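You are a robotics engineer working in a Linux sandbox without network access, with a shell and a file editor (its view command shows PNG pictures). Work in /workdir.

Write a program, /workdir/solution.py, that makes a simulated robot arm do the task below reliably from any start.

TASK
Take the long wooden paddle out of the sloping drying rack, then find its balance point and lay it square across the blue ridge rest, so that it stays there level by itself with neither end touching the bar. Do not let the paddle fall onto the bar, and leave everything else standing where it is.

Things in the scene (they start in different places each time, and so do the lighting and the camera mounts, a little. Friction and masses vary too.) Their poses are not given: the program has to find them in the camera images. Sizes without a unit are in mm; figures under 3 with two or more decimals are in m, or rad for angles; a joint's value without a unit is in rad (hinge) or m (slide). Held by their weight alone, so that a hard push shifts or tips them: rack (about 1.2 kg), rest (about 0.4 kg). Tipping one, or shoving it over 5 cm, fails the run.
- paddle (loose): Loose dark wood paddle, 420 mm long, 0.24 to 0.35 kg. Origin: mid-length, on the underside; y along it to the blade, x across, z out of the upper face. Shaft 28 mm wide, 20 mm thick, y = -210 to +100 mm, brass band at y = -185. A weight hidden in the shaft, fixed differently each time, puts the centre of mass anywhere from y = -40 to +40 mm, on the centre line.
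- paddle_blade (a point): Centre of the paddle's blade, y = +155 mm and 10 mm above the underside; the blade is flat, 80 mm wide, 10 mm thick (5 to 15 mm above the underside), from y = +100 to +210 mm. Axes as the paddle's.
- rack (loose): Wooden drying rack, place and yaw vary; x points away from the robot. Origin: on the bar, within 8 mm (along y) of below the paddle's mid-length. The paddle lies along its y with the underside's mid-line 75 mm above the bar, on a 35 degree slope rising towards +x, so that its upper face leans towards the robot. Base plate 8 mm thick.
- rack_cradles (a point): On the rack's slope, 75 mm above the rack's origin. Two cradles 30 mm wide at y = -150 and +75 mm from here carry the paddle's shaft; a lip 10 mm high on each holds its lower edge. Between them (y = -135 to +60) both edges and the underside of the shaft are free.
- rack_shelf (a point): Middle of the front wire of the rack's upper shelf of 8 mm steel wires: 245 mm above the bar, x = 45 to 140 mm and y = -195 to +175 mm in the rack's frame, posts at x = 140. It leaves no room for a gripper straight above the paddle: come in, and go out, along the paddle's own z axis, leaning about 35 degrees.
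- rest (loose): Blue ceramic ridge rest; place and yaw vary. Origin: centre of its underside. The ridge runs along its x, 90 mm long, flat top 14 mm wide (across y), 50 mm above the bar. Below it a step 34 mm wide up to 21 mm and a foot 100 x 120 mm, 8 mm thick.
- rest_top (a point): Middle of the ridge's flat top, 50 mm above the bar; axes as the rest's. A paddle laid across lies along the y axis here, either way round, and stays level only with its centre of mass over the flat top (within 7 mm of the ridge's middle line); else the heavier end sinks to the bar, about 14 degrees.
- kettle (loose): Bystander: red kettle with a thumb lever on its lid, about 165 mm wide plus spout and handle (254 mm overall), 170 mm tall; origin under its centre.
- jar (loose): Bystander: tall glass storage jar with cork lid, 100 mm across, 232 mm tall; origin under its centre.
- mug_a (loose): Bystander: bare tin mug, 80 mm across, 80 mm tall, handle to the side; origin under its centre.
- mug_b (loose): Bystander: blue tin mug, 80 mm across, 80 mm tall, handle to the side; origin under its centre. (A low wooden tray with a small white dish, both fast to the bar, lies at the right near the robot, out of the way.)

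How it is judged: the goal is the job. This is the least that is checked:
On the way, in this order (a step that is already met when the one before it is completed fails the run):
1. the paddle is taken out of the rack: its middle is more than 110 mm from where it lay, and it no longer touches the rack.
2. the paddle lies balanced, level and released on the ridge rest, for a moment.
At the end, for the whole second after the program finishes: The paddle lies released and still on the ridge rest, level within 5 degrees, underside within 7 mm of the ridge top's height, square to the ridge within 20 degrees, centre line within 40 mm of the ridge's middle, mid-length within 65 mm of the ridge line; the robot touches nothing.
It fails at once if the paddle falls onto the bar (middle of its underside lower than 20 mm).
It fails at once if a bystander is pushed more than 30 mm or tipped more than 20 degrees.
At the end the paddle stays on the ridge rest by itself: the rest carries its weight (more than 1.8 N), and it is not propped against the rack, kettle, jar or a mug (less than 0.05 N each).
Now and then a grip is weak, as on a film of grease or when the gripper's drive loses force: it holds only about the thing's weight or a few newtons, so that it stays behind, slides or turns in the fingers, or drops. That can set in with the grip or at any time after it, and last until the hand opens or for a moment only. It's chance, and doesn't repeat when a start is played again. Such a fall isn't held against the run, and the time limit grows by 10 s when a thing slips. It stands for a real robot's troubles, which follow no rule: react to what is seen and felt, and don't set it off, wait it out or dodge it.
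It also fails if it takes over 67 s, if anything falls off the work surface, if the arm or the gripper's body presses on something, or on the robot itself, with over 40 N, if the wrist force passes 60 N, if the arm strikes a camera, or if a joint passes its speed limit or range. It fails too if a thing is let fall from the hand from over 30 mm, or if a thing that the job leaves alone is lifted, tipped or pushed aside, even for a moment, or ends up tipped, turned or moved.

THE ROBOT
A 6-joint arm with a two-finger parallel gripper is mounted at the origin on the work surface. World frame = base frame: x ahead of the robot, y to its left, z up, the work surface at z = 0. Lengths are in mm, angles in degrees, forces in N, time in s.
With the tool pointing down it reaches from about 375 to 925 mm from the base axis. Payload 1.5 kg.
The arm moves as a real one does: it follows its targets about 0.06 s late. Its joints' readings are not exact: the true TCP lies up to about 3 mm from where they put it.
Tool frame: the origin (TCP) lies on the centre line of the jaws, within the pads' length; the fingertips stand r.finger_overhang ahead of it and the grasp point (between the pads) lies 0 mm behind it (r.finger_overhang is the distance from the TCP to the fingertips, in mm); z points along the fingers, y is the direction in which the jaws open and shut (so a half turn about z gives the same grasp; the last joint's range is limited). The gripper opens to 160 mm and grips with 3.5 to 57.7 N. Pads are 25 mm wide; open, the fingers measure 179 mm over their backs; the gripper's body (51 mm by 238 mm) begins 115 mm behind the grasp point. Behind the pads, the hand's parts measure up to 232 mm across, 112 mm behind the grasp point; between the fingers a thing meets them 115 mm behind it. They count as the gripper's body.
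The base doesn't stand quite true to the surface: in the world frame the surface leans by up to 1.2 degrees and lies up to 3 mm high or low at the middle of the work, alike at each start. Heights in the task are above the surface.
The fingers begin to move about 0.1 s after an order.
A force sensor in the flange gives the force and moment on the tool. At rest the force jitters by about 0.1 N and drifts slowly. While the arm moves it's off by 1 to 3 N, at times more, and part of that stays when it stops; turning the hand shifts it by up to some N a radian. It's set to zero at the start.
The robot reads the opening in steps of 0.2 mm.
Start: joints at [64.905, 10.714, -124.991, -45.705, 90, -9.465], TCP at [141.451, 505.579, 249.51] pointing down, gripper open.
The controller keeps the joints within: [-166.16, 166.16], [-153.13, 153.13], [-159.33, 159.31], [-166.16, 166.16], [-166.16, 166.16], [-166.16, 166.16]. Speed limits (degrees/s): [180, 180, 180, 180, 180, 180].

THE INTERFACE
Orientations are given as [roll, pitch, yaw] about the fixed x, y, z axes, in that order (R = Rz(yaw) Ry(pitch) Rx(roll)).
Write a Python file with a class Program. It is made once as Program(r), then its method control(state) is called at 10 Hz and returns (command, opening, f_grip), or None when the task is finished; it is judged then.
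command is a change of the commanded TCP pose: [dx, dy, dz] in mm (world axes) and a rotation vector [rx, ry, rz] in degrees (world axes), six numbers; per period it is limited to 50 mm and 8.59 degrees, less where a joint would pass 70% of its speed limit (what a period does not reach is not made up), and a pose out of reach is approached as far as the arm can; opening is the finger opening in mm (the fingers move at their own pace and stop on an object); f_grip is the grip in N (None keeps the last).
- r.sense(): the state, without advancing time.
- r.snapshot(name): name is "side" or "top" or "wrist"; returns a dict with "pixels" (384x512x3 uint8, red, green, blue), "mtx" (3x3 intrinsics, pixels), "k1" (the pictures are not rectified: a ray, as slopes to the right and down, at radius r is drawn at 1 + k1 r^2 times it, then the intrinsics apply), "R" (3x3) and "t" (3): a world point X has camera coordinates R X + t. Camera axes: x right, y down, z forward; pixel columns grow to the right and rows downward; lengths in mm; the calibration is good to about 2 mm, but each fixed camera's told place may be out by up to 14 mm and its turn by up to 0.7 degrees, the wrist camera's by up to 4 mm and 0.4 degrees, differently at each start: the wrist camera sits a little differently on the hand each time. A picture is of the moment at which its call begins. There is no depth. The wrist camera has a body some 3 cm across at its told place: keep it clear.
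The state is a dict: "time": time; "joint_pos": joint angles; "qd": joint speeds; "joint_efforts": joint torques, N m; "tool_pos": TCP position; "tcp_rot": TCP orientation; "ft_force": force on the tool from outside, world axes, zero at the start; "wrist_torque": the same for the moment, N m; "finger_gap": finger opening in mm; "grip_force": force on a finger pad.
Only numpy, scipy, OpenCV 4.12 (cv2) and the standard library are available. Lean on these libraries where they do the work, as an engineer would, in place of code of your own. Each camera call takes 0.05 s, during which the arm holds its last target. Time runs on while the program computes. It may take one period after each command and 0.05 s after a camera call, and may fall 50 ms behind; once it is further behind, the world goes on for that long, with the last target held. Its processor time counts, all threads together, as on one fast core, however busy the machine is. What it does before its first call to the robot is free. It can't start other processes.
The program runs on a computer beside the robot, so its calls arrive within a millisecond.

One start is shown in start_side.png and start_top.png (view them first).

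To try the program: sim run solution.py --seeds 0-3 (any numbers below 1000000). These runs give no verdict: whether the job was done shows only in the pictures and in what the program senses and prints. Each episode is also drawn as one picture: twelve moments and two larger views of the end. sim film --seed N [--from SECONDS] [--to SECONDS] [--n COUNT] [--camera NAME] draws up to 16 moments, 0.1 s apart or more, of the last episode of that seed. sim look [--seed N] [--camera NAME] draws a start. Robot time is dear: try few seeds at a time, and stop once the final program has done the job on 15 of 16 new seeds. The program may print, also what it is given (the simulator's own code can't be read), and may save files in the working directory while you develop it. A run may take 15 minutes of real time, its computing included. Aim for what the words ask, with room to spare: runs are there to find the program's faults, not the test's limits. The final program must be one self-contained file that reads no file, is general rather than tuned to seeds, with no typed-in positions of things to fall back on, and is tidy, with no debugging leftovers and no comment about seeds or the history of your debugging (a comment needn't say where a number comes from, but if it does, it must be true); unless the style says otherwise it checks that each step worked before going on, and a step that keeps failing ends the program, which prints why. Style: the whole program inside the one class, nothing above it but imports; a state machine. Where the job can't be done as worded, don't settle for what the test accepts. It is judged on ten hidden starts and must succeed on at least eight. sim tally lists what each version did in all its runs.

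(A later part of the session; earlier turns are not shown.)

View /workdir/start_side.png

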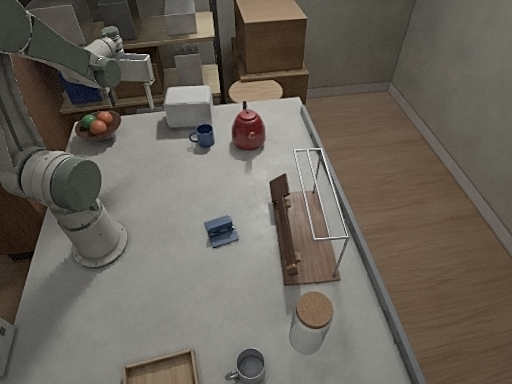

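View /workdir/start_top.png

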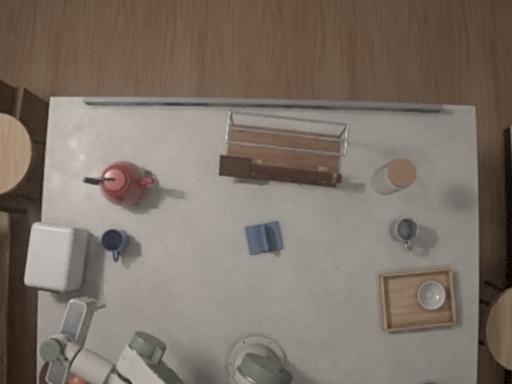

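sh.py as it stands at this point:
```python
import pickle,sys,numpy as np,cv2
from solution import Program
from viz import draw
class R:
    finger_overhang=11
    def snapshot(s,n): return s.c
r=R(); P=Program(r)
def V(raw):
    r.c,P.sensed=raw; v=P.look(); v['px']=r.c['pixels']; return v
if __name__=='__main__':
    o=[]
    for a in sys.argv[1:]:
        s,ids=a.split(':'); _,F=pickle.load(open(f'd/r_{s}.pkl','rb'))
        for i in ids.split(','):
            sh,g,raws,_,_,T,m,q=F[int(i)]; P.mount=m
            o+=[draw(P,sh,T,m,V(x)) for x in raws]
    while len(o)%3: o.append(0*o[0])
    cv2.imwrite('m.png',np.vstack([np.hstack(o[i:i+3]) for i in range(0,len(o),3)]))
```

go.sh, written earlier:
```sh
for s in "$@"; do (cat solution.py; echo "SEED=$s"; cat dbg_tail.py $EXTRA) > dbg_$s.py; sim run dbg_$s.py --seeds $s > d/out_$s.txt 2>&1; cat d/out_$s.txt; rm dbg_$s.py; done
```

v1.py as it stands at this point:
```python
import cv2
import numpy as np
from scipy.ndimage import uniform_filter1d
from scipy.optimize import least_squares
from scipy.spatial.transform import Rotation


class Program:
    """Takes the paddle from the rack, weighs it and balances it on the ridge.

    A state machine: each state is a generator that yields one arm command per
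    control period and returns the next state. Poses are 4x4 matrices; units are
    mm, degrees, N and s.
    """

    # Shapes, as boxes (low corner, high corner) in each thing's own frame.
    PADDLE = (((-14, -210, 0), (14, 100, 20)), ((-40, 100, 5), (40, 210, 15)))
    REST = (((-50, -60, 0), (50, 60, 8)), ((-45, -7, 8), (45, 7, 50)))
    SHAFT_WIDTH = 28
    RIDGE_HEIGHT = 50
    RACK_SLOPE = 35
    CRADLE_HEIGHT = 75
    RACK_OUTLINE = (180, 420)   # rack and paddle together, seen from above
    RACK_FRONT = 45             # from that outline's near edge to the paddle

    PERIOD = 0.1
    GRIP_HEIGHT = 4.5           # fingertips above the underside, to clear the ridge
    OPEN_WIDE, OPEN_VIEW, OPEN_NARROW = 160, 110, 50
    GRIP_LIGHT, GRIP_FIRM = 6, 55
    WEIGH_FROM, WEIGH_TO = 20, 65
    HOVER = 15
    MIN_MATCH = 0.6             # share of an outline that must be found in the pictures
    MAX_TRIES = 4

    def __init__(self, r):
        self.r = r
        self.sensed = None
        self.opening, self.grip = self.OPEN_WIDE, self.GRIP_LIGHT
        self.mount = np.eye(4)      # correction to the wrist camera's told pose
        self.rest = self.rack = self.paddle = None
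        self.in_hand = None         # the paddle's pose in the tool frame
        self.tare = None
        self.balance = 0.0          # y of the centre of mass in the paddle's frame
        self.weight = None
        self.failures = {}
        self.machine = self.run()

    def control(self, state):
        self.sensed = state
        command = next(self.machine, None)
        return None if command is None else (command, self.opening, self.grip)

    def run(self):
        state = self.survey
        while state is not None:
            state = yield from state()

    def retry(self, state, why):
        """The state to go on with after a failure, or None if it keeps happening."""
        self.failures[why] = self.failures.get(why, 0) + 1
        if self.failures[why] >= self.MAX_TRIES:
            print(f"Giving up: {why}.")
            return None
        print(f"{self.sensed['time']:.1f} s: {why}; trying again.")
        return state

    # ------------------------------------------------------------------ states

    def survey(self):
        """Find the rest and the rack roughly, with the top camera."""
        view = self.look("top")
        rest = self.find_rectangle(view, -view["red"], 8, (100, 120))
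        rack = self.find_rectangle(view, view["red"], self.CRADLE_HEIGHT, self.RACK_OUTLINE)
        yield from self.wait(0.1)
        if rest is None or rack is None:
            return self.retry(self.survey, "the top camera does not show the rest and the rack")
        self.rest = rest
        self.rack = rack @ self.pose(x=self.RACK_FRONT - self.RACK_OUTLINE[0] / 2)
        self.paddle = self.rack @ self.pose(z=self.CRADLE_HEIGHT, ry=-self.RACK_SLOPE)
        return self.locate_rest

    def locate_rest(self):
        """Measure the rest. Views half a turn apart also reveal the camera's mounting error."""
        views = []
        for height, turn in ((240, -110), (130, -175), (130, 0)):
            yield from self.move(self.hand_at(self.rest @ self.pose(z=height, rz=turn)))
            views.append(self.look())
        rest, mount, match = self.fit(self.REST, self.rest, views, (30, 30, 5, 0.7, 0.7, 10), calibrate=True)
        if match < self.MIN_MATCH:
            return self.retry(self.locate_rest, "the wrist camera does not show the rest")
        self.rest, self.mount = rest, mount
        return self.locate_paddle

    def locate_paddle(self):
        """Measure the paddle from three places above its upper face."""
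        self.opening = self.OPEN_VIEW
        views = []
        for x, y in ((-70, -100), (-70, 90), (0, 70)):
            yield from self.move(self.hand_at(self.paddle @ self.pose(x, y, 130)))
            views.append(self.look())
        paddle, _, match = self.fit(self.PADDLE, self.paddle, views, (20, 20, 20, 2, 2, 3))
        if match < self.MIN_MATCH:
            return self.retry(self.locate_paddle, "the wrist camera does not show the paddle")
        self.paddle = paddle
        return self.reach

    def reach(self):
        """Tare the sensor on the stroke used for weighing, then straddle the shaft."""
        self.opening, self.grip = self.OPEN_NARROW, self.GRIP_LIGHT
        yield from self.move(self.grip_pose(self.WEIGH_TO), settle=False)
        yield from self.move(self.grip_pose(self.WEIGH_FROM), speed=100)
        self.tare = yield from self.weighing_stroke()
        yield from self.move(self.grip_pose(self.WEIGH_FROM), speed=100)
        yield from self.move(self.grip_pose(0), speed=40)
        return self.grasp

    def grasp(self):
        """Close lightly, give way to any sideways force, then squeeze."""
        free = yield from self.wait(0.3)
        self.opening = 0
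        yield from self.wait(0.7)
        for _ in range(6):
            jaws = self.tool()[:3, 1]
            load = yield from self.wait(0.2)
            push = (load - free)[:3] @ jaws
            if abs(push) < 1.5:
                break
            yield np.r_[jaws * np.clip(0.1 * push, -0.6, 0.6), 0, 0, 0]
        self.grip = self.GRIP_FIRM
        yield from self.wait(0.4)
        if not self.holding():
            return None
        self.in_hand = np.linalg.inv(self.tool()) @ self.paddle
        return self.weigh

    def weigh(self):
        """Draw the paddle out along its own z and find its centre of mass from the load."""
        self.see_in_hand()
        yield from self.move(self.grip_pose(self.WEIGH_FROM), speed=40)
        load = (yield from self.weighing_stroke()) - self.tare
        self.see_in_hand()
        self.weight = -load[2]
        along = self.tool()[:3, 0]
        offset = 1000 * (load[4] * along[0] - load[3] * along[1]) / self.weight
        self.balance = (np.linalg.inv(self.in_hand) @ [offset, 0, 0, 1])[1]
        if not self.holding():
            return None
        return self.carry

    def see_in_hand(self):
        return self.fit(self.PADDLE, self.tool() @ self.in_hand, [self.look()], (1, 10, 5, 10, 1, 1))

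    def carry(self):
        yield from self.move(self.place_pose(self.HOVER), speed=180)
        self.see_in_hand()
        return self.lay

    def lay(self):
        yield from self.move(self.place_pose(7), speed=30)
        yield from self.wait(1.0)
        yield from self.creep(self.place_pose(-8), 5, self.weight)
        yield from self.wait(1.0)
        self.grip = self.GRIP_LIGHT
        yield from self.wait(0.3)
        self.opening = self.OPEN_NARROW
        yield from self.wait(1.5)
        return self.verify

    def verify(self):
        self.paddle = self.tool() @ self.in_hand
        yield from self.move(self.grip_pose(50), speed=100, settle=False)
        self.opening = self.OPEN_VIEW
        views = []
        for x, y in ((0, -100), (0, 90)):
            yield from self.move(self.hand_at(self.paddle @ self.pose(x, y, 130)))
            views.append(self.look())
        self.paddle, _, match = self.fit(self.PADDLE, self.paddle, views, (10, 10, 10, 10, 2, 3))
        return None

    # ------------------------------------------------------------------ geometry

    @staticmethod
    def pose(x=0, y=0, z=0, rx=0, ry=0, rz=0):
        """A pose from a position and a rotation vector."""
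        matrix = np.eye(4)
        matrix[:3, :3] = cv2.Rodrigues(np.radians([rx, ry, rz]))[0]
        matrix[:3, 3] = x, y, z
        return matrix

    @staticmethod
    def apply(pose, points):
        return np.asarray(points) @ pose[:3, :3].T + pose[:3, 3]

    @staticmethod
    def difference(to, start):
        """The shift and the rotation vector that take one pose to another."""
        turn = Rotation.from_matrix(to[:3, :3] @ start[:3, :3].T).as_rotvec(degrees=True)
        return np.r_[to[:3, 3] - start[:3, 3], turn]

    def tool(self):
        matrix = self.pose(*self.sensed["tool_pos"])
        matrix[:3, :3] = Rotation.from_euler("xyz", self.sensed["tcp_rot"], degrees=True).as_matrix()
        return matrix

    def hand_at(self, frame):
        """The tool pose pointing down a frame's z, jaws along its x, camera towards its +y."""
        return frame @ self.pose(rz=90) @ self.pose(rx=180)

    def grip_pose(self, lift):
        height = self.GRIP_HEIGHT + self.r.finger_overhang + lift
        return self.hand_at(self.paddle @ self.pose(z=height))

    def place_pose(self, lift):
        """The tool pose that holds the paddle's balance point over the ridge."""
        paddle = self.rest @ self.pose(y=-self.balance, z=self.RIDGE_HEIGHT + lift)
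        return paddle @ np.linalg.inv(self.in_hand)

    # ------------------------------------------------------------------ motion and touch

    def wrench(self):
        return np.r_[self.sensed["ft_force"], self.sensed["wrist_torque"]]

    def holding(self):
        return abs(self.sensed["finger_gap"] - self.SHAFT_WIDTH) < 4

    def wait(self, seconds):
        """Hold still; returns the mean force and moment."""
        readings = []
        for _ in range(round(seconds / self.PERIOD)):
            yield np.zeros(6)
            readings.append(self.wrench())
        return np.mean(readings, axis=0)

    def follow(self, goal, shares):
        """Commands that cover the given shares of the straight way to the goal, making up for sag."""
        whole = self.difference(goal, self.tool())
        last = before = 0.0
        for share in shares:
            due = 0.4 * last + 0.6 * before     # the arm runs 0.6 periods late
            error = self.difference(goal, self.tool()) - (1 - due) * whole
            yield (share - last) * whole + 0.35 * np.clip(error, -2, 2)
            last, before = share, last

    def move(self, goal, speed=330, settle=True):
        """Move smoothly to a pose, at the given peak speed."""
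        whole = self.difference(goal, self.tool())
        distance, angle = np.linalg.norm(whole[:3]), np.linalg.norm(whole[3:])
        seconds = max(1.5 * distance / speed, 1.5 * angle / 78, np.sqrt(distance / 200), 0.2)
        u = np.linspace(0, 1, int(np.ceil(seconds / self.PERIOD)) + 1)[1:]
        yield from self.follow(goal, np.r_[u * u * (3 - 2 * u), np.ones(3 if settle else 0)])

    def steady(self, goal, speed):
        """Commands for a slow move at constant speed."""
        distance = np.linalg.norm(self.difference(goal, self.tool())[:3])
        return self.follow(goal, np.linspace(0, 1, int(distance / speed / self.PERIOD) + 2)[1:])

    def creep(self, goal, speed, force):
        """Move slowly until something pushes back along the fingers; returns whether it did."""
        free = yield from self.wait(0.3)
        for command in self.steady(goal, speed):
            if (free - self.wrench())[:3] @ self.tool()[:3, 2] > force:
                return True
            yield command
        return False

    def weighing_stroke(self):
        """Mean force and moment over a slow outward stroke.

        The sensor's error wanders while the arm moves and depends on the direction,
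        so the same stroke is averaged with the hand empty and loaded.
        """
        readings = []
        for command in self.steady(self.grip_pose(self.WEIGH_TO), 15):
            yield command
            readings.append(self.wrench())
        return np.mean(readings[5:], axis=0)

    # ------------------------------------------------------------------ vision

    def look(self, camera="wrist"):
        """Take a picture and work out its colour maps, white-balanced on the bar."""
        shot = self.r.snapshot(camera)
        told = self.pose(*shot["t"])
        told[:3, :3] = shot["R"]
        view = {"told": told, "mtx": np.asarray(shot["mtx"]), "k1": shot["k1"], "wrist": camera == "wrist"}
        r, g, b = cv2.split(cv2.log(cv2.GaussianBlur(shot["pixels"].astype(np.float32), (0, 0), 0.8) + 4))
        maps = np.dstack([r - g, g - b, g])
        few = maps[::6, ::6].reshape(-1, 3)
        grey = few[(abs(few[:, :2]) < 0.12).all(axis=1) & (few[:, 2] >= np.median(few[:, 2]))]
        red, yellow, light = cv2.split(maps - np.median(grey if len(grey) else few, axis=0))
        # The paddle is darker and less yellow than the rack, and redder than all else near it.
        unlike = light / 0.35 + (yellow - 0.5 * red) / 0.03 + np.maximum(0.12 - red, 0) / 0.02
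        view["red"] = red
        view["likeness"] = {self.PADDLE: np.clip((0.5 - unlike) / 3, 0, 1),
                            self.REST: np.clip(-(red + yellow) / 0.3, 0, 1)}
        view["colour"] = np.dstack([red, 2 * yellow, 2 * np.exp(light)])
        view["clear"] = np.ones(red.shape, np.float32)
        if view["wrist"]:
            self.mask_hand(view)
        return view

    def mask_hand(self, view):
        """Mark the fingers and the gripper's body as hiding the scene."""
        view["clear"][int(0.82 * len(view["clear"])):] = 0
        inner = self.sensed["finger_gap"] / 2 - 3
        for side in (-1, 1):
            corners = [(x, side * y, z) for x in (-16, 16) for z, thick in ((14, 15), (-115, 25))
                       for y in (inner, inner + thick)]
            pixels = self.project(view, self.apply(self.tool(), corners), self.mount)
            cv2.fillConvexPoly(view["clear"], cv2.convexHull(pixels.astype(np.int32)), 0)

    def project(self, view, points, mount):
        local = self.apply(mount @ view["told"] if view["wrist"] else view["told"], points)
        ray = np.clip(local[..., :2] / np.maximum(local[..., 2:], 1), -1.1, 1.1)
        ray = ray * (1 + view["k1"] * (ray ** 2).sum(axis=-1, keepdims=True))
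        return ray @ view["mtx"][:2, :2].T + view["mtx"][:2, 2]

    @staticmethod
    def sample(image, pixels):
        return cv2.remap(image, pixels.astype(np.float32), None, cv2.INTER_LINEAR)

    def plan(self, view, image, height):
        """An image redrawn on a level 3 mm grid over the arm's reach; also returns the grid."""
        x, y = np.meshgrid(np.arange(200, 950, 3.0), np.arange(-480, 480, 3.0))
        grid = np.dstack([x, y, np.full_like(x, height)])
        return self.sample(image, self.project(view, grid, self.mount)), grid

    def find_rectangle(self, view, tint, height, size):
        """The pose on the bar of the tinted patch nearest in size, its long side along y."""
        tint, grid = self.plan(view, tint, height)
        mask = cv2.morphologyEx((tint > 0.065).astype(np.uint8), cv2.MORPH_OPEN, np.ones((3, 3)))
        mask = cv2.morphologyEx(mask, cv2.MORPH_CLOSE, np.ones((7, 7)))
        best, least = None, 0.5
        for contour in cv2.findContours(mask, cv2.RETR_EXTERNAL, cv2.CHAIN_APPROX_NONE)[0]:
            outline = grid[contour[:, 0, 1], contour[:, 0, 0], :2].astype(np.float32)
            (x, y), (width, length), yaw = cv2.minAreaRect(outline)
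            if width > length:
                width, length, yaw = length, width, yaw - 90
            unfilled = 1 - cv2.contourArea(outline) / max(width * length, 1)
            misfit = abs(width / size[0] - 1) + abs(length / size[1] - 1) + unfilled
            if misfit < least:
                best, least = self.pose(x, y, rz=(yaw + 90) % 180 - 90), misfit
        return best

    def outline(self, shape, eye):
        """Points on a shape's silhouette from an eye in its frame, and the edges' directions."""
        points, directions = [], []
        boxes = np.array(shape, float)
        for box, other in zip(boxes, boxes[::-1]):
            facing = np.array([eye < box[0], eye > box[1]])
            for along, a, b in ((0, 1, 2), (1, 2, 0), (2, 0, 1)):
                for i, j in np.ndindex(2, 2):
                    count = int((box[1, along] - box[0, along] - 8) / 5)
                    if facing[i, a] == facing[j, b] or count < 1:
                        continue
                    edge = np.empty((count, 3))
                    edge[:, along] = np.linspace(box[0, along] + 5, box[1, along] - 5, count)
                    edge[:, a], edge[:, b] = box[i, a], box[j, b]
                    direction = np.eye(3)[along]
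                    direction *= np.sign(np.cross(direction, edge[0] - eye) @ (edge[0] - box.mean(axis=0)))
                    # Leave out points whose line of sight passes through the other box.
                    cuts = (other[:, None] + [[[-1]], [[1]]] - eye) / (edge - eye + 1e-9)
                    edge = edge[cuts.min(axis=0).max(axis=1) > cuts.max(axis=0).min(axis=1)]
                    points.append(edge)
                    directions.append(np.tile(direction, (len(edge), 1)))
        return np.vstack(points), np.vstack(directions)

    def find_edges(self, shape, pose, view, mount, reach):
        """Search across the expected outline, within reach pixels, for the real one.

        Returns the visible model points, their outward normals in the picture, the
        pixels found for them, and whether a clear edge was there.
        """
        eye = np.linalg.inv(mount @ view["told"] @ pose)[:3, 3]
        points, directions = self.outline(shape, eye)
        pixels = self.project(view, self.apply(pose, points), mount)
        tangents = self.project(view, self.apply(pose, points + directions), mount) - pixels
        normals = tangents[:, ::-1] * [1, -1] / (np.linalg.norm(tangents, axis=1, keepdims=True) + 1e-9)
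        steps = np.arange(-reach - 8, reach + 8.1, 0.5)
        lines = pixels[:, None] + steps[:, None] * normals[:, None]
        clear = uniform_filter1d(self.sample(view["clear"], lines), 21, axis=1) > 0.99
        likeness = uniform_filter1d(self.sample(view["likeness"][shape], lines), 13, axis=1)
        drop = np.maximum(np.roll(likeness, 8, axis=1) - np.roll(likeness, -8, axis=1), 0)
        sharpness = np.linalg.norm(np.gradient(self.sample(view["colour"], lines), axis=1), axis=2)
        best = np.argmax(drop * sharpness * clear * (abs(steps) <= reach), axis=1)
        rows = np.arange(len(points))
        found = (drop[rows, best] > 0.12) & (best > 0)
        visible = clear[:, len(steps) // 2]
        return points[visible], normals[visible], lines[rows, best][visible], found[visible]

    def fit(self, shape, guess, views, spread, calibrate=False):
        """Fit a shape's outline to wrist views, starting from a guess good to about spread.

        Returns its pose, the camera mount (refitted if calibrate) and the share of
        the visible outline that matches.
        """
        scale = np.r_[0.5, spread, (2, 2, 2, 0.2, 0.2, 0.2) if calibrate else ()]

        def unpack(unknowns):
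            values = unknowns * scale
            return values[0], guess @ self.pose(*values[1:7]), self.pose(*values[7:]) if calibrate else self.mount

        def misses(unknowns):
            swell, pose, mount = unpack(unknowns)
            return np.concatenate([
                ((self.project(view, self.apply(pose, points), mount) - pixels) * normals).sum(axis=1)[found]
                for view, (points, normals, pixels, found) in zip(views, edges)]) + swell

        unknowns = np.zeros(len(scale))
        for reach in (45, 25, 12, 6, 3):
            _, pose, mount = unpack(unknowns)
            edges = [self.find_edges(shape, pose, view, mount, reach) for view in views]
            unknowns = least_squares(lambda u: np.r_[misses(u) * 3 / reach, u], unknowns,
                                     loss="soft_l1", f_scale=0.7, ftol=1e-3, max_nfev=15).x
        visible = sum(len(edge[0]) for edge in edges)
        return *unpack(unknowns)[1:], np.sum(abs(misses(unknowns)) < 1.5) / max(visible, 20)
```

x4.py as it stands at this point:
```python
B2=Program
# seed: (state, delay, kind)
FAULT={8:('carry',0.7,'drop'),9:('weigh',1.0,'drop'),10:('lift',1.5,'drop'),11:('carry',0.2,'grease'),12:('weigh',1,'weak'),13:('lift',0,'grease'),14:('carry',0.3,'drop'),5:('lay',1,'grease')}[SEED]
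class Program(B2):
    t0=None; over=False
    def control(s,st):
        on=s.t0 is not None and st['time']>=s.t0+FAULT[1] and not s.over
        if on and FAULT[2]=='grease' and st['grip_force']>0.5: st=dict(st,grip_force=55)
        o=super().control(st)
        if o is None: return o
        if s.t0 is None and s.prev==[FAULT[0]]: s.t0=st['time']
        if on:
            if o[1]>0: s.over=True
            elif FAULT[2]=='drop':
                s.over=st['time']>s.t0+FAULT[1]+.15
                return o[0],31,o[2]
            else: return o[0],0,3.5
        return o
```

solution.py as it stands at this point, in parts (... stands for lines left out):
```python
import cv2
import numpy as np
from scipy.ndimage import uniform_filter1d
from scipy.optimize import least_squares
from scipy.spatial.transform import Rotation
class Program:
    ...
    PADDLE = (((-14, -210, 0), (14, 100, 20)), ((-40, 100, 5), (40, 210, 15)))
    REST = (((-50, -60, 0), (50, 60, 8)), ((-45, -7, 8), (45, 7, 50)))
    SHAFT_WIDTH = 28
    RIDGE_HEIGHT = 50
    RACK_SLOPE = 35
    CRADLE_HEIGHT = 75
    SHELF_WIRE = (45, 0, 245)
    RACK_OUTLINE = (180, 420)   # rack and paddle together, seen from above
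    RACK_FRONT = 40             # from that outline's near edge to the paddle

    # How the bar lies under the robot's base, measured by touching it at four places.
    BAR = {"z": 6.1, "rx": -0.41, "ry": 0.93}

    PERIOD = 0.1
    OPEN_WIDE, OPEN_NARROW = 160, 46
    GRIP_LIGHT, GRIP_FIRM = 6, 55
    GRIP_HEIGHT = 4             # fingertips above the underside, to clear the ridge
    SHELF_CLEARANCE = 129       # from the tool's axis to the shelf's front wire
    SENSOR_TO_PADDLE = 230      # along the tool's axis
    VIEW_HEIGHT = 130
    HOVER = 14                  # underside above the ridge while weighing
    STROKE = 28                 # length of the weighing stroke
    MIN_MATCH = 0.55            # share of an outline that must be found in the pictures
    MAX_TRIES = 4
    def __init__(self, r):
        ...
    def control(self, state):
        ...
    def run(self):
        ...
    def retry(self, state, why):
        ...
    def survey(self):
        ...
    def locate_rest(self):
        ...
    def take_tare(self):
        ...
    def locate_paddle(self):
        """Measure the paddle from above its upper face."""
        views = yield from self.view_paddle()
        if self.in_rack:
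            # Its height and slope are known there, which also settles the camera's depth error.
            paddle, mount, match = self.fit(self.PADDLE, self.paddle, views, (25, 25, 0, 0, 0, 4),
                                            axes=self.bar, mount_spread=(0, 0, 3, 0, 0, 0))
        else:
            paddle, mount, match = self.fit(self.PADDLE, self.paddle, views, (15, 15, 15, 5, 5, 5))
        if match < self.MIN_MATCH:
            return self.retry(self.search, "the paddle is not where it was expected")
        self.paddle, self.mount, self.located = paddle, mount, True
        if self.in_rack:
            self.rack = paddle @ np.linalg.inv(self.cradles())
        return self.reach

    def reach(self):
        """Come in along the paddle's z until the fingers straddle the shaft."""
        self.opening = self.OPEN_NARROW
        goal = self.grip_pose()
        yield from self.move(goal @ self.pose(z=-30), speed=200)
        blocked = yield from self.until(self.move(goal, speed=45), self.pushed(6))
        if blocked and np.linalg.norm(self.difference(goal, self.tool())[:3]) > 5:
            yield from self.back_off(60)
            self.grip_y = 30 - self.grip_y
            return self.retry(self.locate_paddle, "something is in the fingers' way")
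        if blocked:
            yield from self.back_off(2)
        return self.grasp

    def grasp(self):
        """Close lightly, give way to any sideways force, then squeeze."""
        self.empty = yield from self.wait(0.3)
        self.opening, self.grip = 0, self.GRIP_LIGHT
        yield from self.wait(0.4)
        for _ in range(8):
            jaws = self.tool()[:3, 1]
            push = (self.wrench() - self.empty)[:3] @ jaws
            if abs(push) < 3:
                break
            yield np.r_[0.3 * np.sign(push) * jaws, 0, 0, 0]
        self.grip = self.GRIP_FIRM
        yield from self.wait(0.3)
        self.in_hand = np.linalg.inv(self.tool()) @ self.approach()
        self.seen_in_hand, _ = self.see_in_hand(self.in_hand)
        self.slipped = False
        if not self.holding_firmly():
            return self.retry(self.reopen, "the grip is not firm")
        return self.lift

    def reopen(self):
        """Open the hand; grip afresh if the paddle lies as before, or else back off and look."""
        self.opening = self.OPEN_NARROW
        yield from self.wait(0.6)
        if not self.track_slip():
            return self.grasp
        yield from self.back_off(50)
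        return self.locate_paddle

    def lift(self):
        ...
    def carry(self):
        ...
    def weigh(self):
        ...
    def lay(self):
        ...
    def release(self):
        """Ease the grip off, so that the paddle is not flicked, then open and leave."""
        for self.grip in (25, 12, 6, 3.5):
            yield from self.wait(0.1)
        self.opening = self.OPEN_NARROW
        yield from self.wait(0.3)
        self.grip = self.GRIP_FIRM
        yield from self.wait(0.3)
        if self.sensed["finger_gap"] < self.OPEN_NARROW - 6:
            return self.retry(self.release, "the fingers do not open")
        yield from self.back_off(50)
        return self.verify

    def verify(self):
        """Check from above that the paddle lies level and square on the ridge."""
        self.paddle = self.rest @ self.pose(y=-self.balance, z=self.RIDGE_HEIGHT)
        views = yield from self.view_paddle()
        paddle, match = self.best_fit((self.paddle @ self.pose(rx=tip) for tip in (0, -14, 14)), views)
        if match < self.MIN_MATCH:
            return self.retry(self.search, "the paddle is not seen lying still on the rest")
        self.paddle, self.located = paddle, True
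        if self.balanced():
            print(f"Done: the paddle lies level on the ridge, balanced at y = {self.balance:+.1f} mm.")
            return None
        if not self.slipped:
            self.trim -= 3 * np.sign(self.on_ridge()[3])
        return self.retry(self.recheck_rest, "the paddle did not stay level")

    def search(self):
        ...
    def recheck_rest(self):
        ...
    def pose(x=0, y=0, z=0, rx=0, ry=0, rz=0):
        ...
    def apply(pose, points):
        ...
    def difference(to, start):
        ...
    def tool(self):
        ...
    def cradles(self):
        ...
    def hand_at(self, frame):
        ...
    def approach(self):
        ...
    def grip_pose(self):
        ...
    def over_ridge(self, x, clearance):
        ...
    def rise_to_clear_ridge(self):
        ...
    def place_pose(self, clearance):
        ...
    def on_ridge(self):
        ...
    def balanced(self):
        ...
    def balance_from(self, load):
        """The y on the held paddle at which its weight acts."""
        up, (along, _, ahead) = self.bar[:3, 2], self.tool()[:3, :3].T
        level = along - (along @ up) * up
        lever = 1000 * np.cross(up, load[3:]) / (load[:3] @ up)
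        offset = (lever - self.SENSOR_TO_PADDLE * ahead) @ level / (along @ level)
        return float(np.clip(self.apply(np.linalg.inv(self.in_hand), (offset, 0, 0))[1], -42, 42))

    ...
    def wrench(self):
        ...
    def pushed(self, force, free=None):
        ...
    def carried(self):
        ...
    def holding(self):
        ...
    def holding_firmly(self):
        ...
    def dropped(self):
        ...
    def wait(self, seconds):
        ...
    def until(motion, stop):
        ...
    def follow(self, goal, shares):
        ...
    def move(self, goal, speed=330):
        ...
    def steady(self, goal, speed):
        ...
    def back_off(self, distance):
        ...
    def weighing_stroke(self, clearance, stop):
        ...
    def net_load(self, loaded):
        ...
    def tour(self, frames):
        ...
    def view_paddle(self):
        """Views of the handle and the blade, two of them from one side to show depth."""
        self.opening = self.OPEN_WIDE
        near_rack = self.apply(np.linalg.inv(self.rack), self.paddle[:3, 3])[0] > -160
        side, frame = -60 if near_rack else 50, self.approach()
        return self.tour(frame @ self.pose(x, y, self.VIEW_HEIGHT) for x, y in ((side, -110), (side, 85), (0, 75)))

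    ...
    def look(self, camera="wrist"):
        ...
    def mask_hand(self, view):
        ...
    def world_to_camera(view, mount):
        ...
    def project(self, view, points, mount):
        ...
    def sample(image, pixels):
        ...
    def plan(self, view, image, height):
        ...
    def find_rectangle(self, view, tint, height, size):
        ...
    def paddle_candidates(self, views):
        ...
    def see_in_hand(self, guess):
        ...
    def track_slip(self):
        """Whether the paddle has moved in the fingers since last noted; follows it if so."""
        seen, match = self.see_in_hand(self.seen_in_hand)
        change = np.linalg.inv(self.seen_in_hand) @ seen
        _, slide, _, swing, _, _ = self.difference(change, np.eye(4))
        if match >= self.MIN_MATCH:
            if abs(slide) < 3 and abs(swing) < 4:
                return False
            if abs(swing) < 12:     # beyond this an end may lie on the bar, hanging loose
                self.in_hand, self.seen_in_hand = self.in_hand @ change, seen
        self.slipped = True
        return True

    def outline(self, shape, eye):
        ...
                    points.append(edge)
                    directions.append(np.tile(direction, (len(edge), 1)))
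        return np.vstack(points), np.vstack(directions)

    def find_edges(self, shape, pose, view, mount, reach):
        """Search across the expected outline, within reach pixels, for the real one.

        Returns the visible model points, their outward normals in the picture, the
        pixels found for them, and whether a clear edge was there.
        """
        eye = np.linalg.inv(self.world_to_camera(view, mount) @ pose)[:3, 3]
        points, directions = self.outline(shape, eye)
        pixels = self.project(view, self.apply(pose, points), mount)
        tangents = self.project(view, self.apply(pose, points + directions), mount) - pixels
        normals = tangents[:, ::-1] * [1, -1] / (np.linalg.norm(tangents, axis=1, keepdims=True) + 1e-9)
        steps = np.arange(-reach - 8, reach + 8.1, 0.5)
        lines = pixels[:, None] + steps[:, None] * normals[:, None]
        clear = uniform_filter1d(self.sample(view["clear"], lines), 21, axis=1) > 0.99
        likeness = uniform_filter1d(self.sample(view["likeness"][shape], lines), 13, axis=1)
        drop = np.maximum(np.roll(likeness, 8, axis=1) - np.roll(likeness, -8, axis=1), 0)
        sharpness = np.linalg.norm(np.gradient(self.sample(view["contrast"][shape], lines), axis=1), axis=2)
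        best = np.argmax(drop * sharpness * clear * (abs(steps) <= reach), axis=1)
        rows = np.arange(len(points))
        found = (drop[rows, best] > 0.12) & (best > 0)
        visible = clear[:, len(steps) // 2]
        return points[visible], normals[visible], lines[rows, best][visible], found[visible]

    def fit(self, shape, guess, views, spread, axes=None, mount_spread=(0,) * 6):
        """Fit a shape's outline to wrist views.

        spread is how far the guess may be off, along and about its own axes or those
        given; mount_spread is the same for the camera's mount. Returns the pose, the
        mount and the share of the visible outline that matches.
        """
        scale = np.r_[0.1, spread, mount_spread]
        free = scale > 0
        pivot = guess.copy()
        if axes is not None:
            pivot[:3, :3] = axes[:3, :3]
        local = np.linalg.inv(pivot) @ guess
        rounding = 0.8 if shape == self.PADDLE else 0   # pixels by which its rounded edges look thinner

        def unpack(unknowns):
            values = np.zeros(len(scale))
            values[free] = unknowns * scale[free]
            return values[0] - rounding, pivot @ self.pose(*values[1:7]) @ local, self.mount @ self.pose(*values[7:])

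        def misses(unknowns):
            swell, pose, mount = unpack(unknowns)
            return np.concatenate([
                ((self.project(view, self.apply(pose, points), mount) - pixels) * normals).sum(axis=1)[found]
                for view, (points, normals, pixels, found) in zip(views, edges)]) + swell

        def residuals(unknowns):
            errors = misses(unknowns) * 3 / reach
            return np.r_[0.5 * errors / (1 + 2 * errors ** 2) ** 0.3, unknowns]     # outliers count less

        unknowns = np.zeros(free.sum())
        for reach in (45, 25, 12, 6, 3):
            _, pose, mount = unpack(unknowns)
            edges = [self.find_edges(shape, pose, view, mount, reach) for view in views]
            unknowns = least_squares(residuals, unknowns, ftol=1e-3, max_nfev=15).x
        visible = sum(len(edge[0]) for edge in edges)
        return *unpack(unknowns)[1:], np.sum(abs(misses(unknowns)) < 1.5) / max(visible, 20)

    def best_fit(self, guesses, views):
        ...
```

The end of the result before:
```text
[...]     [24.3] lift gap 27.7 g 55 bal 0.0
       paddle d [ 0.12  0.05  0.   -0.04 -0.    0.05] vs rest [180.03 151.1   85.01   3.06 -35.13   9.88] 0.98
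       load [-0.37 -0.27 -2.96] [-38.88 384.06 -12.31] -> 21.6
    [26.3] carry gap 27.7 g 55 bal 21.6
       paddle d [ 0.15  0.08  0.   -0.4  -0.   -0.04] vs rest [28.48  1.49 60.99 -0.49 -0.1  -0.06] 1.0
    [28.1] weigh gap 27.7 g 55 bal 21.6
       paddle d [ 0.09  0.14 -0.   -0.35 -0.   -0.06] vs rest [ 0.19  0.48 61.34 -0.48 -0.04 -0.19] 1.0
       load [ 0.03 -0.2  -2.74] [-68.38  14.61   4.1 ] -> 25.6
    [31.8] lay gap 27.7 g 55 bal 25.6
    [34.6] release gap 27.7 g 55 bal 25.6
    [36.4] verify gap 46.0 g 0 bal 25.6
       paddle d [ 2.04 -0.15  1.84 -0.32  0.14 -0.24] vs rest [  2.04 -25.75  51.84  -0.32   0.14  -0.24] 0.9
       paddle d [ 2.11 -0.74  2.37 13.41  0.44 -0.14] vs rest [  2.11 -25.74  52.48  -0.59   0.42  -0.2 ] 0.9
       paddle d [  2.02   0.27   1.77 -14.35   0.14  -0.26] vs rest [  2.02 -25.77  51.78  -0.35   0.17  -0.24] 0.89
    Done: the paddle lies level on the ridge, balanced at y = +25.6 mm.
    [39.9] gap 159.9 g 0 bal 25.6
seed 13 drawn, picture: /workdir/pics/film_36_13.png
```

```bash
cd /workdir; python3 sh.py 11:6,9,10 8:3
```

View /workdir/m.png

View /workdir/pics/film_31_8.png

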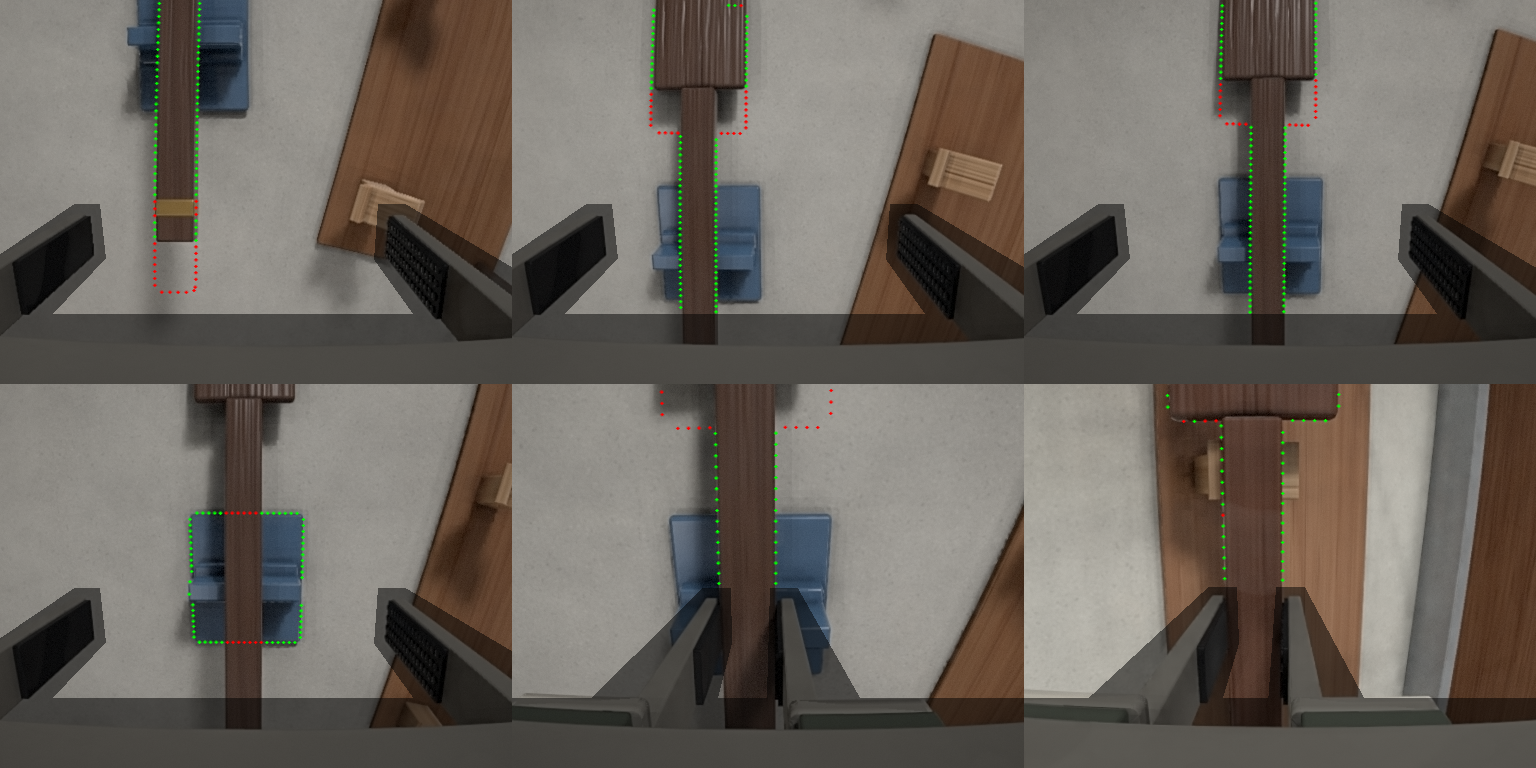

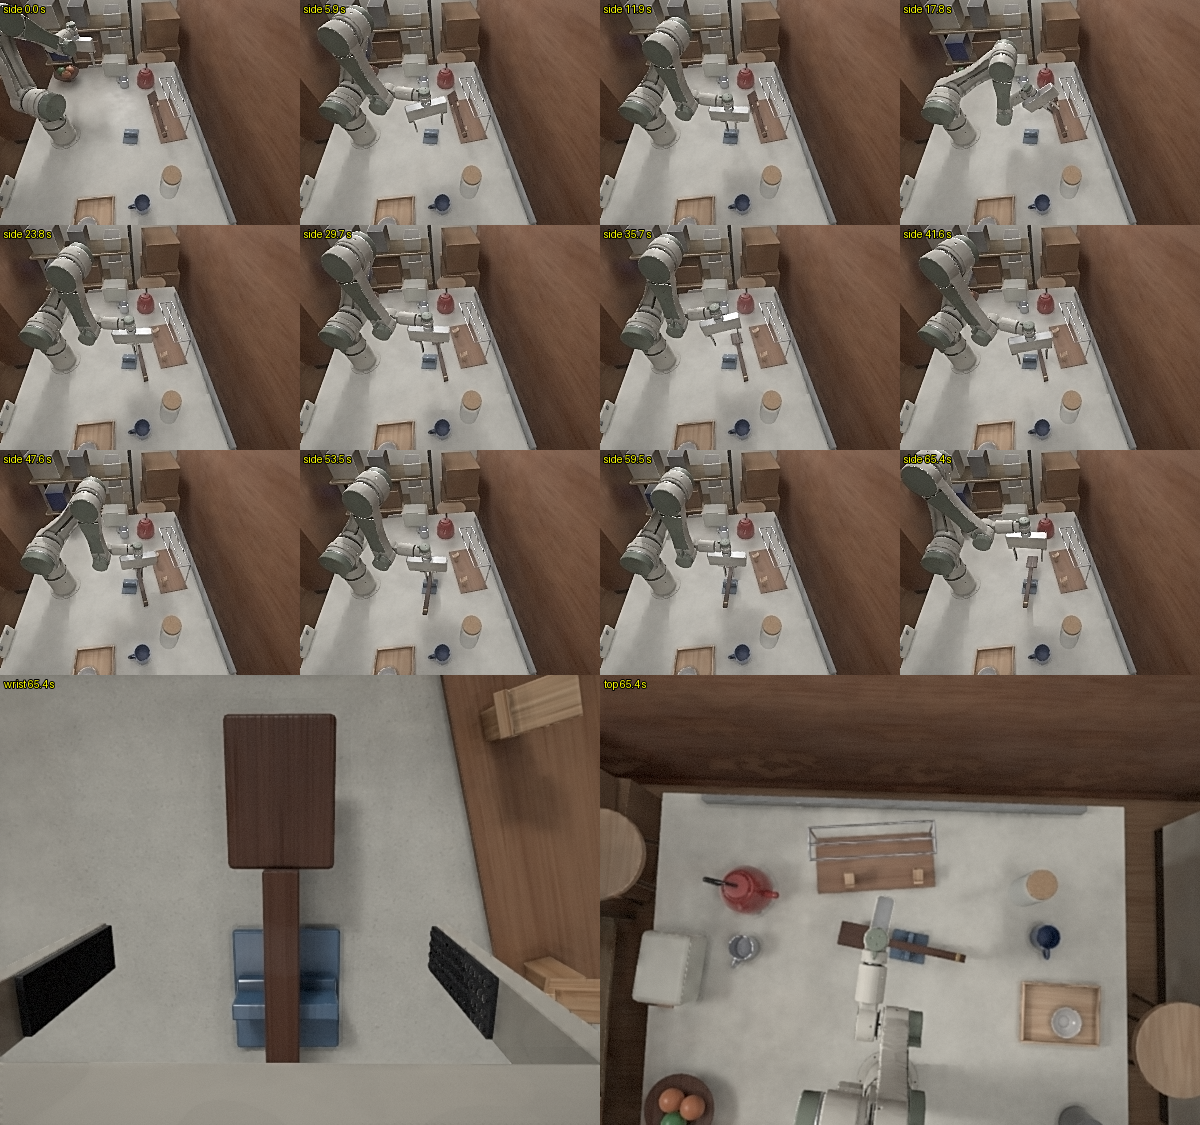

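```bash
cd /workdir; python3 - <<'E'
s=open('solution.py').read()
def rep(a,b):
    global s
    assert s.count(a)==1,a
    s=s.replace(a,b)
rep('''        paddle, match = self.best_fit((self.paddle @ self.pose(rx=tip) for tip in (0, -14, 14)), views)
''','''        tipped = [self.rest @ self.pose(z=self.RIDGE_HEIGHT, rx=-14 * side) @ self.pose(y=slid * side)
                  for side in (-1, 1) for slid in (-10, 45)]
        paddle, match = self.best_fit([self.paddle, *tipped], views)
''')
rep('''        Returns the visible model points, their outward normals in the picture, the
        pixels found for them, and whether a clear edge was there.
''','''        Returns the visible model points, their outward normals in the picture, the pixels
        found for them, whether a clear edge was there, and whether it runs along x.
''')
rep('''        return points[visible], normals[visible], lines[rows, best][visible], found[visible]
''','''        return [part[visible] for part in (points, normals, lines[rows, best], found, directions[:, 0] != 0)]
''')
rep('(points, normals, pixels, found) in','(points, normals, pixels, found, _) in')
rep('''        visible = sum(len(edge[0]) for edge in edges)
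        return *unpack(unknowns)[1:], np.sum(abs(misses(unknowns)) < 1.5) / max(visible, 20)
''','''        *_, seen, crosswise = map(np.concatenate, zip(*edges))
        close = abs(misses(unknowns)) < 1.5
        whole = close.sum() / max(len(seen), 20)
        ends = close[crosswise[seen]].sum() / max(crosswise.sum(), 1)
        # The long sides alone would still match a pose that is shifted lengthwise.
        return *unpack(unknowns)[1:], min(whole, 3 * ends)
''')
rep('''        return float(np.clip(self.apply(np.linalg.inv(self.in_hand), (offset, 0, 0))[1], -42, 42))''',
'''        return float(np.clip(self.apply(np.linalg.inv(self.in_hand), (offset, 0, 0))[1], -60, 60))''')
rep('''        if match >= self.MIN_MATCH:
            if abs(slide)''','''        if match >= self.MIN_MATCH / 2:
            if abs(slide)''')
rep('''        yield from self.wait(0.6)
        if not self.track_slip():
''','''        yield from self.wait(0.4)
        blocked = yield from self.until(self.move(self.grip_pose(), speed=25), self.pushed(6))
        if not blocked and not self.track_slip():
''')
rep('self.move(goal, speed=45)','self.move(goal, speed=35)')
rep('''        if self.in_rack:
            return self.locate_paddle
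''','''        if self.in_rack:
            self.paddle = self.rack @ self.cradles() @ self.pose(y=away[1])
            return self.locate_paddle
''')
rep('''        for self.grip in (25, 12, 6, 3.5):
            yield from self.wait(0.1)
        self.opening = self.OPEN_NARROW
        yield from self.wait(0.3)
        self.grip = self.GRIP_FIRM
        yield from self.wait(0.3)
''','''        for grip in (25, 12, 6, 3.5):
            self.grip = grip
            yield from self.wait(0.1)
        self.opening = self.OPEN_NARROW
        yield from self.wait(0.6)
''')
rep("        self.paddle = self.tool() @ self.in_hand\n","") if "self.paddle = self.tool() @ self.in_hand" in s else None
open('solution.py','w').write(s)
x=open('x4.py').read().replace("14:('carry',0.3,'drop')","14:('lift',1.25,'drop'),15:('lift',1.15,'drop'),16:('lift',0.3,'drop')")
open('x4.py','w').write(x)
import pickle,numpy as np
for k in (10,11,12):
    log,_=pickle.load(open(f'd/r_{k}.pkl','rb'))
    print(k,{(l['tag'],int(np.argmax(abs(l['qd']))),int(l['time'])) for l in log if abs(l['qd']).max()>115}, np.max([abs(l['joint_pos']) for l in log],0).round())
E
EXTRA=x4.py bash go.sh 11 14 15 16 | grep -vE "paddle d|rest \[" | awk '/^seed/{p=0;print} /peaks/{print} /\] lift/{p=1} p'
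```

```text
10 {('search/tour', 3, 24)} [ 65.  65. 146. 143. 102. 119.]
11 {('locate_paddle/tour', 3, 13)} [ 65.  66. 153. 161. 100. 123.]
12 {('locate_paddle/tour', 3, 14)} [ 65.  65. 149. 154.  94. 113.]
seed 11: ran (59.28 s, 0.57 s of it while the program computed)
  peaks (forces smoothed over 0.04 s; joint_speed as a share of its limit): {'wrist_N': 5.05, 'joint_speed': 0.7}
    [20.6] lift gap 27.7 g 55 bal 0.0
       load [-0.15 -0.09 -3.5 ] [-34.79 437.39  -3.45] -> 26.6
    [22.6] carry gap 27.7 g 55 bal 26.6
    [23.9] weigh gap 28.0 g 55 bal 26.6
    27.7 s: the grip gave way during the weighing; going to 'lay'.
    [27.7] lay gap 28.0 g 55 bal 26.6
    [28.4] release gap 28.0 g 55 bal 26.6
    [30.2] verify gap 46.0 g 0 bal 26.6
    [33.8] recheck_rest gap 159.9 g 0 bal 26.6
    [34.9] take_tare gap 159.9 g 0 bal 26.6
    [39.5] reach gap 46.0 g 0 bal 26.6
    [42.1] grasp gap 46.0 g 0 bal 26.6
    [43.1] lift gap 27.7 g 55 bal 26.6
       load [-0.15  0.19 -3.55] [ 75.27 -20.44  -1.39] -> 31.4
    [44.9] carry gap 27.7 g 55 bal 31.4
    [45.8] weigh gap 27.7 g 55 bal 31.4
       load [-0.03  0.02 -3.03] [-90.19  -9.47   2.42] -> 30.0
    [49.4] lay gap 27.7 g 55 bal 30.0
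    [52.2] release gap 27.7 g 55 bal 30.0
    [54.1] verify gap 46.0 g 0 bal 30.0
    Done: the paddle lies level on the ridge, balanced at y = +30.0 mm.
    [57.6] gap 159.9 g 0 bal 30.0
seed 11 drawn, picture: /workdir/pics/film_37_11.png
seed 14: ran (56.12 s, 0.82 s of it while the program computed)
  peaks (forces smoothed over 0.04 s; joint_speed as a share of its limit): {'wrist_N': 5.18, 'joint_speed': 0.71}
    [20.6] lift gap 27.7 g 55 bal 0.0
       load [ 0.22 -0.03 -3.49] [-43.7  416.88  -6.12] -> -1.4
    22.4 s: the paddle fell from the hand; going to 'search'.
    [22.4] search gap 18.5 g 0 bal -1.4
    [26.0] recheck_rest gap 159.9 g 0 bal -1.4
    [27.9] take_tare gap 159.9 g 0 bal -1.4
    [32.4] locate_paddle gap 46.0 g 0 bal -1.4
    [36.2] reach gap 159.9 g 0 bal -1.4
    [39.2] grasp gap 46.0 g 0 bal -1.4
    [40.2] lift gap 28.6 g 54 bal -1.4
       load [ 0.26  0.5  -3.17] [-42.19 112.61  -6.42] -> 1.6
    [42.3] carry gap 28.6 g 53 bal 1.6
    [43.8] weigh gap 28.6 g 53 bal 1.6
       load [-0.02 -0.09 -3.04] [ 2.59 -7.8  -1.09] -> -0.6
    [47.4] lay gap 28.6 g 53 bal -0.6
    [49.2] release gap 28.6 g 54 bal -0.6
    [51.0] verify gap 46.0 g 0 bal -0.6
    Done: the paddle lies level on the ridge, balanced at y = -0.6 mm.
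    [54.5] gap 159.9 g 0 bal -0.6
seed 14 drawn, picture: /workdir/pics/film_38_14.png
seed 15: ran (55.31 s, 0.81 s of it while the program computed)
  peaks (forces smoothed over 0.04 s; joint_speed as a share of its limit): {'wrist_N': 4.77, 'joint_speed': 0.71}
    [20.4] lift gap 27.7 g 55 bal 0.0
       load [ 0.3  -0.47 -2.99] [ 56.96 354.87   0.64] -> -3.6
    22.1 s: the paddle fell from the hand; going to 'search'.
    [22.1] search gap 18.5 g 0 bal -3.6
    [25.6] recheck_rest gap 159.9 g 0 bal -3.6
    [27.5] take_tare gap 159.9 g 0 bal -3.6
    [32.0] locate_paddle gap 46.0 g 0 bal -3.6
    [35.5] reach gap 159.9 g 0 bal -3.6
    [38.5] grasp gap 46.0 g 0 bal -3.6
    [39.5] lift gap 27.7 g 55 bal -3.6
       load [ 0.01 -0.17 -3.27] [ 16.04 -13.64  -0.07] -> -1.9
    [41.6] carry gap 27.7 g 55 bal -1.9
    [42.6] weigh gap 27.7 g 55 bal -1.9
       load [ 0.15  0.01 -2.79] [ 5.78 -0.86 -2.75] -> -2.1
    [46.4] lay gap 27.7 g 55 bal -2.1
    [48.4] release gap 27.7 g 55 bal -2.1
    [50.2] verify gap 46.0 g 0 bal -2.1
    Done: the paddle lies level on the ridge, balanced at y = -2.1 mm.
    [53.7] gap 159.9 g 0 bal -2.1
seed 15 drawn, picture: /workdir/pics/film_39_15.png
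seed 16: ran (39.11 s, 0.31 s of it while the program computed)
  peaks (forces smoothed over 0.04 s; joint_speed as a share of its limit): {'wrist_N': 14.03, 'joint_speed': 0.59}
    [20.9] lift gap 27.7 g 55 bal 0.0
    22.2 s: the paddle slipped as it was lifted; going to 'reopen'.
    [22.2] reopen gap 27.3 g 55 bal 0.0
    [23.2] grasp gap 46.0 g 0 bal 0.0
    [24.2] lift gap 27.7 g 55 bal 0.0
       load [-0.35  0.09 -3.51] [105.86 471.37 -14.96] -> -24.7
    [26.2] carry gap 27.3 g 55 bal -24.7
    [27.8] weigh gap 27.3 g 55 bal -24.7
       load [-0.14 -0.18 -3.  ] [ 75.9  -15.27  -4.05] -> -25.5
    [31.5] lay gap 27.3 g 55 bal -25.5
    [32.1] release gap 27.3 g 55 bal -25.5
    [34.0] verify gap 46.0 g 0 bal -25.5
    Done: the paddle lies level on the ridge, balanced at y = -25.5 mm.
    [37.5] gap 159.9 g 0 bal -25.5
seed 16 drawn, picture: /workdir/pics/film_40_16.png
```

```bash
cd /workdir; sed -n '/\] lift/,$p' d/out_16.txt | head -24; python3 - <<'E'
s=open('solution.py').read()
s=s.replace('OPEN_NARROW = 160, 46','OPEN_NARROW = 135, 46')
s=s.replace('''        side, frame = -60 if near_rack else 50, self.approach()
''','''        side, frame = -30 if near_rack else 50, self.approach()
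''')
open('solution.py','w').write(s)
E
awk 'length>120' solution.py; sim run solution.py --seeds 100-107
```

```text
    [20.9] lift gap 27.7 g 55 bal 0.0
    22.2 s: the paddle slipped as it was lifted; going to 'reopen'.
    [22.2] reopen gap 27.3 g 55 bal 0.0
       paddle d [ 3.9  -1.08  0.   -1.55  0.   -0.19] vs rest [196.17  82.68  76.76   0.64 -35.06   8.13] 0.98
    [23.2] grasp gap 46.0 g 0 bal 0.0
       paddle d [ 2.09  0.7   0.   -1.9  -0.   -0.23] vs rest [195.03  82.4   76.2    1.06 -35.06   8.18] 0.91
    [24.2] lift gap 27.7 g 55 bal 0.0
       paddle d [ 0.2   0.   -0.    0.33  0.    0.14] vs rest [191.77  81.83  84.92   1.35 -35.15   8.44] 1.0
       load [-0.35  0.09 -3.51] [105.86 471.37 -14.96] -> -24.7
    [26.2] carry gap 27.3 g 55 bal -24.7
       paddle d [0.4  0.2  0.   1.96 0.   0.08] vs rest [28.53  0.87 62.37 -0.    0.3  -0.18] 1.0
    [27.8] weigh gap 27.3 g 55 bal -24.7
       paddle d [ 0.44  0.1   0.    2.12 -0.    0.1 ] vs rest [ 0.08  0.54 62.57  0.18  0.39 -0.2 ] 1.0
       load [-0.14 -0.18 -3.  ] [ 75.9  -15.27  -4.05] -> -25.5
    [31.5] lay gap 27.3 g 55 bal -25.5
    [32.1] release gap 27.3 g 55 bal -25.5
    [34.0] verify gap 46.0 g 0 bal -25.5
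       paddle d [ 3.48 -6.03  2.73  0.13 -1.44  0.12] vs rest [ 3.48 19.48 52.73  0.13 -1.44  0.12] 0.97
       paddle d [  3.47   9.41  -2.55 -13.65  -1.91   0.32] vs rest [ 3.47 19.45 52.22  0.35 -1.93  0.09] 0.97
       paddle d [  3.24   2.07  10.12 -12.55  -2.72   0.2 ] vs rest [  3.24 -44.1   49.43   1.45  -2.72  -0.14] 0.0
       paddle d [ 3.54 27.75  9.   13.32  0.12  0.28] vs rest [ 3.54 19.4  54.44 -0.68  0.16  0.26] 0.97
       paddle d [  3.53 -27.18   8.86  13.38  -0.04   0.25] vs rest [ 3.53 19.43 54.29 -0.62 -0.01  0.25] 0.97
    Done: the paddle lies level on the ridge, balanced at y = -25.5 mm.
    [37.5] gap 159.9 g 0 bal -25.5
seed 100: ran (38.28 s, 0.28 s of it while the program computed)
  peaks (forces smoothed over 0.04 s; joint_speed as a share of its limit): {'wrist_N': 4.69, 'joint_speed': 0.43}
  printed:
    Done: the paddle lies level on the ridge, balanced at y = +13.3 mm.
seed 101: ran (38.64 s, 0.34 s of it while the program computed)
  peaks (forces smoothed over 0.04 s; joint_speed as a share of its limit): {'wrist_N': 4.78, 'joint_speed': 0.43}
  printed:
    Done: the paddle lies level on the ridge, balanced at y = +30.9 mm.
seed 102: ran (38.6 s, 0.3 s of it while the program computed)
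  peaks (forces smoothed over 0.04 s; joint_speed as a share of its limit): {'wrist_N': 4.42, 'joint_speed': 0.45}
  printed:
    Done: the paddle lies level on the ridge, balanced at y = +33.4 mm.
seed 103: ran (38.28 s, 0.28 s of it while the program computed)
  peaks (forces smoothed over 0.04 s; joint_speed as a share of its limit): {'wrist_N': 4.51, 'joint_speed': 0.43}
  printed:
    Done: the paddle lies level on the ridge, balanced at y = +12.0 mm.
seed 104: ran (38.63 s, 0.33 s of it while the program computed)
  peaks (forces smoothed over 0.04 s; joint_speed as a share of its limit): {'wrist_N': 4.43, 'joint_speed': 0.53}
  printed:
    Done: the paddle lies level on the ridge, balanced at y = +10.1 mm.
seed 105: ran (39.91 s, 0.31 s of it while the program computed)
  peaks (forces smoothed over 0.04 s; joint_speed as a share of its limit): {'wrist_N': 4.49, 'joint_speed': 0.43}
  printed:
    20.4 s: the grip is not firm; going to 'reopen'.
    Done: the paddle lies level on the ridge, balanced at y = +8.7 mm.
seed 106: ran (38.52 s, 0.32 s of it while the program computed)
  peaks (forces smoothed over 0.04 s; joint_speed as a share of its limit): {'wrist_N': 4.9, 'joint_speed': 0.43}
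  printed:
    Done: the paddle lies level on the ridge, balanced at y = -9.1 mm.
seed 107: ran (38.25 s, 0.25 s of it while the program computed)
  peaks (forces smoothed over 0.04 s; joint_speed as a share of its limit): {'wrist_N': 4.46, 'joint_speed': 0.43}
  printed:
    Done: the paddle lies level on the ridge, balanced at y = -25.5 mm.
seed 100 drawn, picture: /workdir/pics/film_48_100.png
seed 101 drawn, picture: /workdir/pics/film_48_101.png
seed 102 drawn, picture: /workdir/pics/film_48_102.png
seed 103 drawn, picture: /workdir/pics/film_48_103.png
seed 104 drawn, picture: /workdir/pics/film_48_104.png
seed 105 drawn, picture: /workdir/pics/film_48_105.png
seed 106 drawn, picture: /workdir/pics/film_48_106.png
seed 107 drawn, picture: /workdir/pics/film_48_107.png
8 run
```

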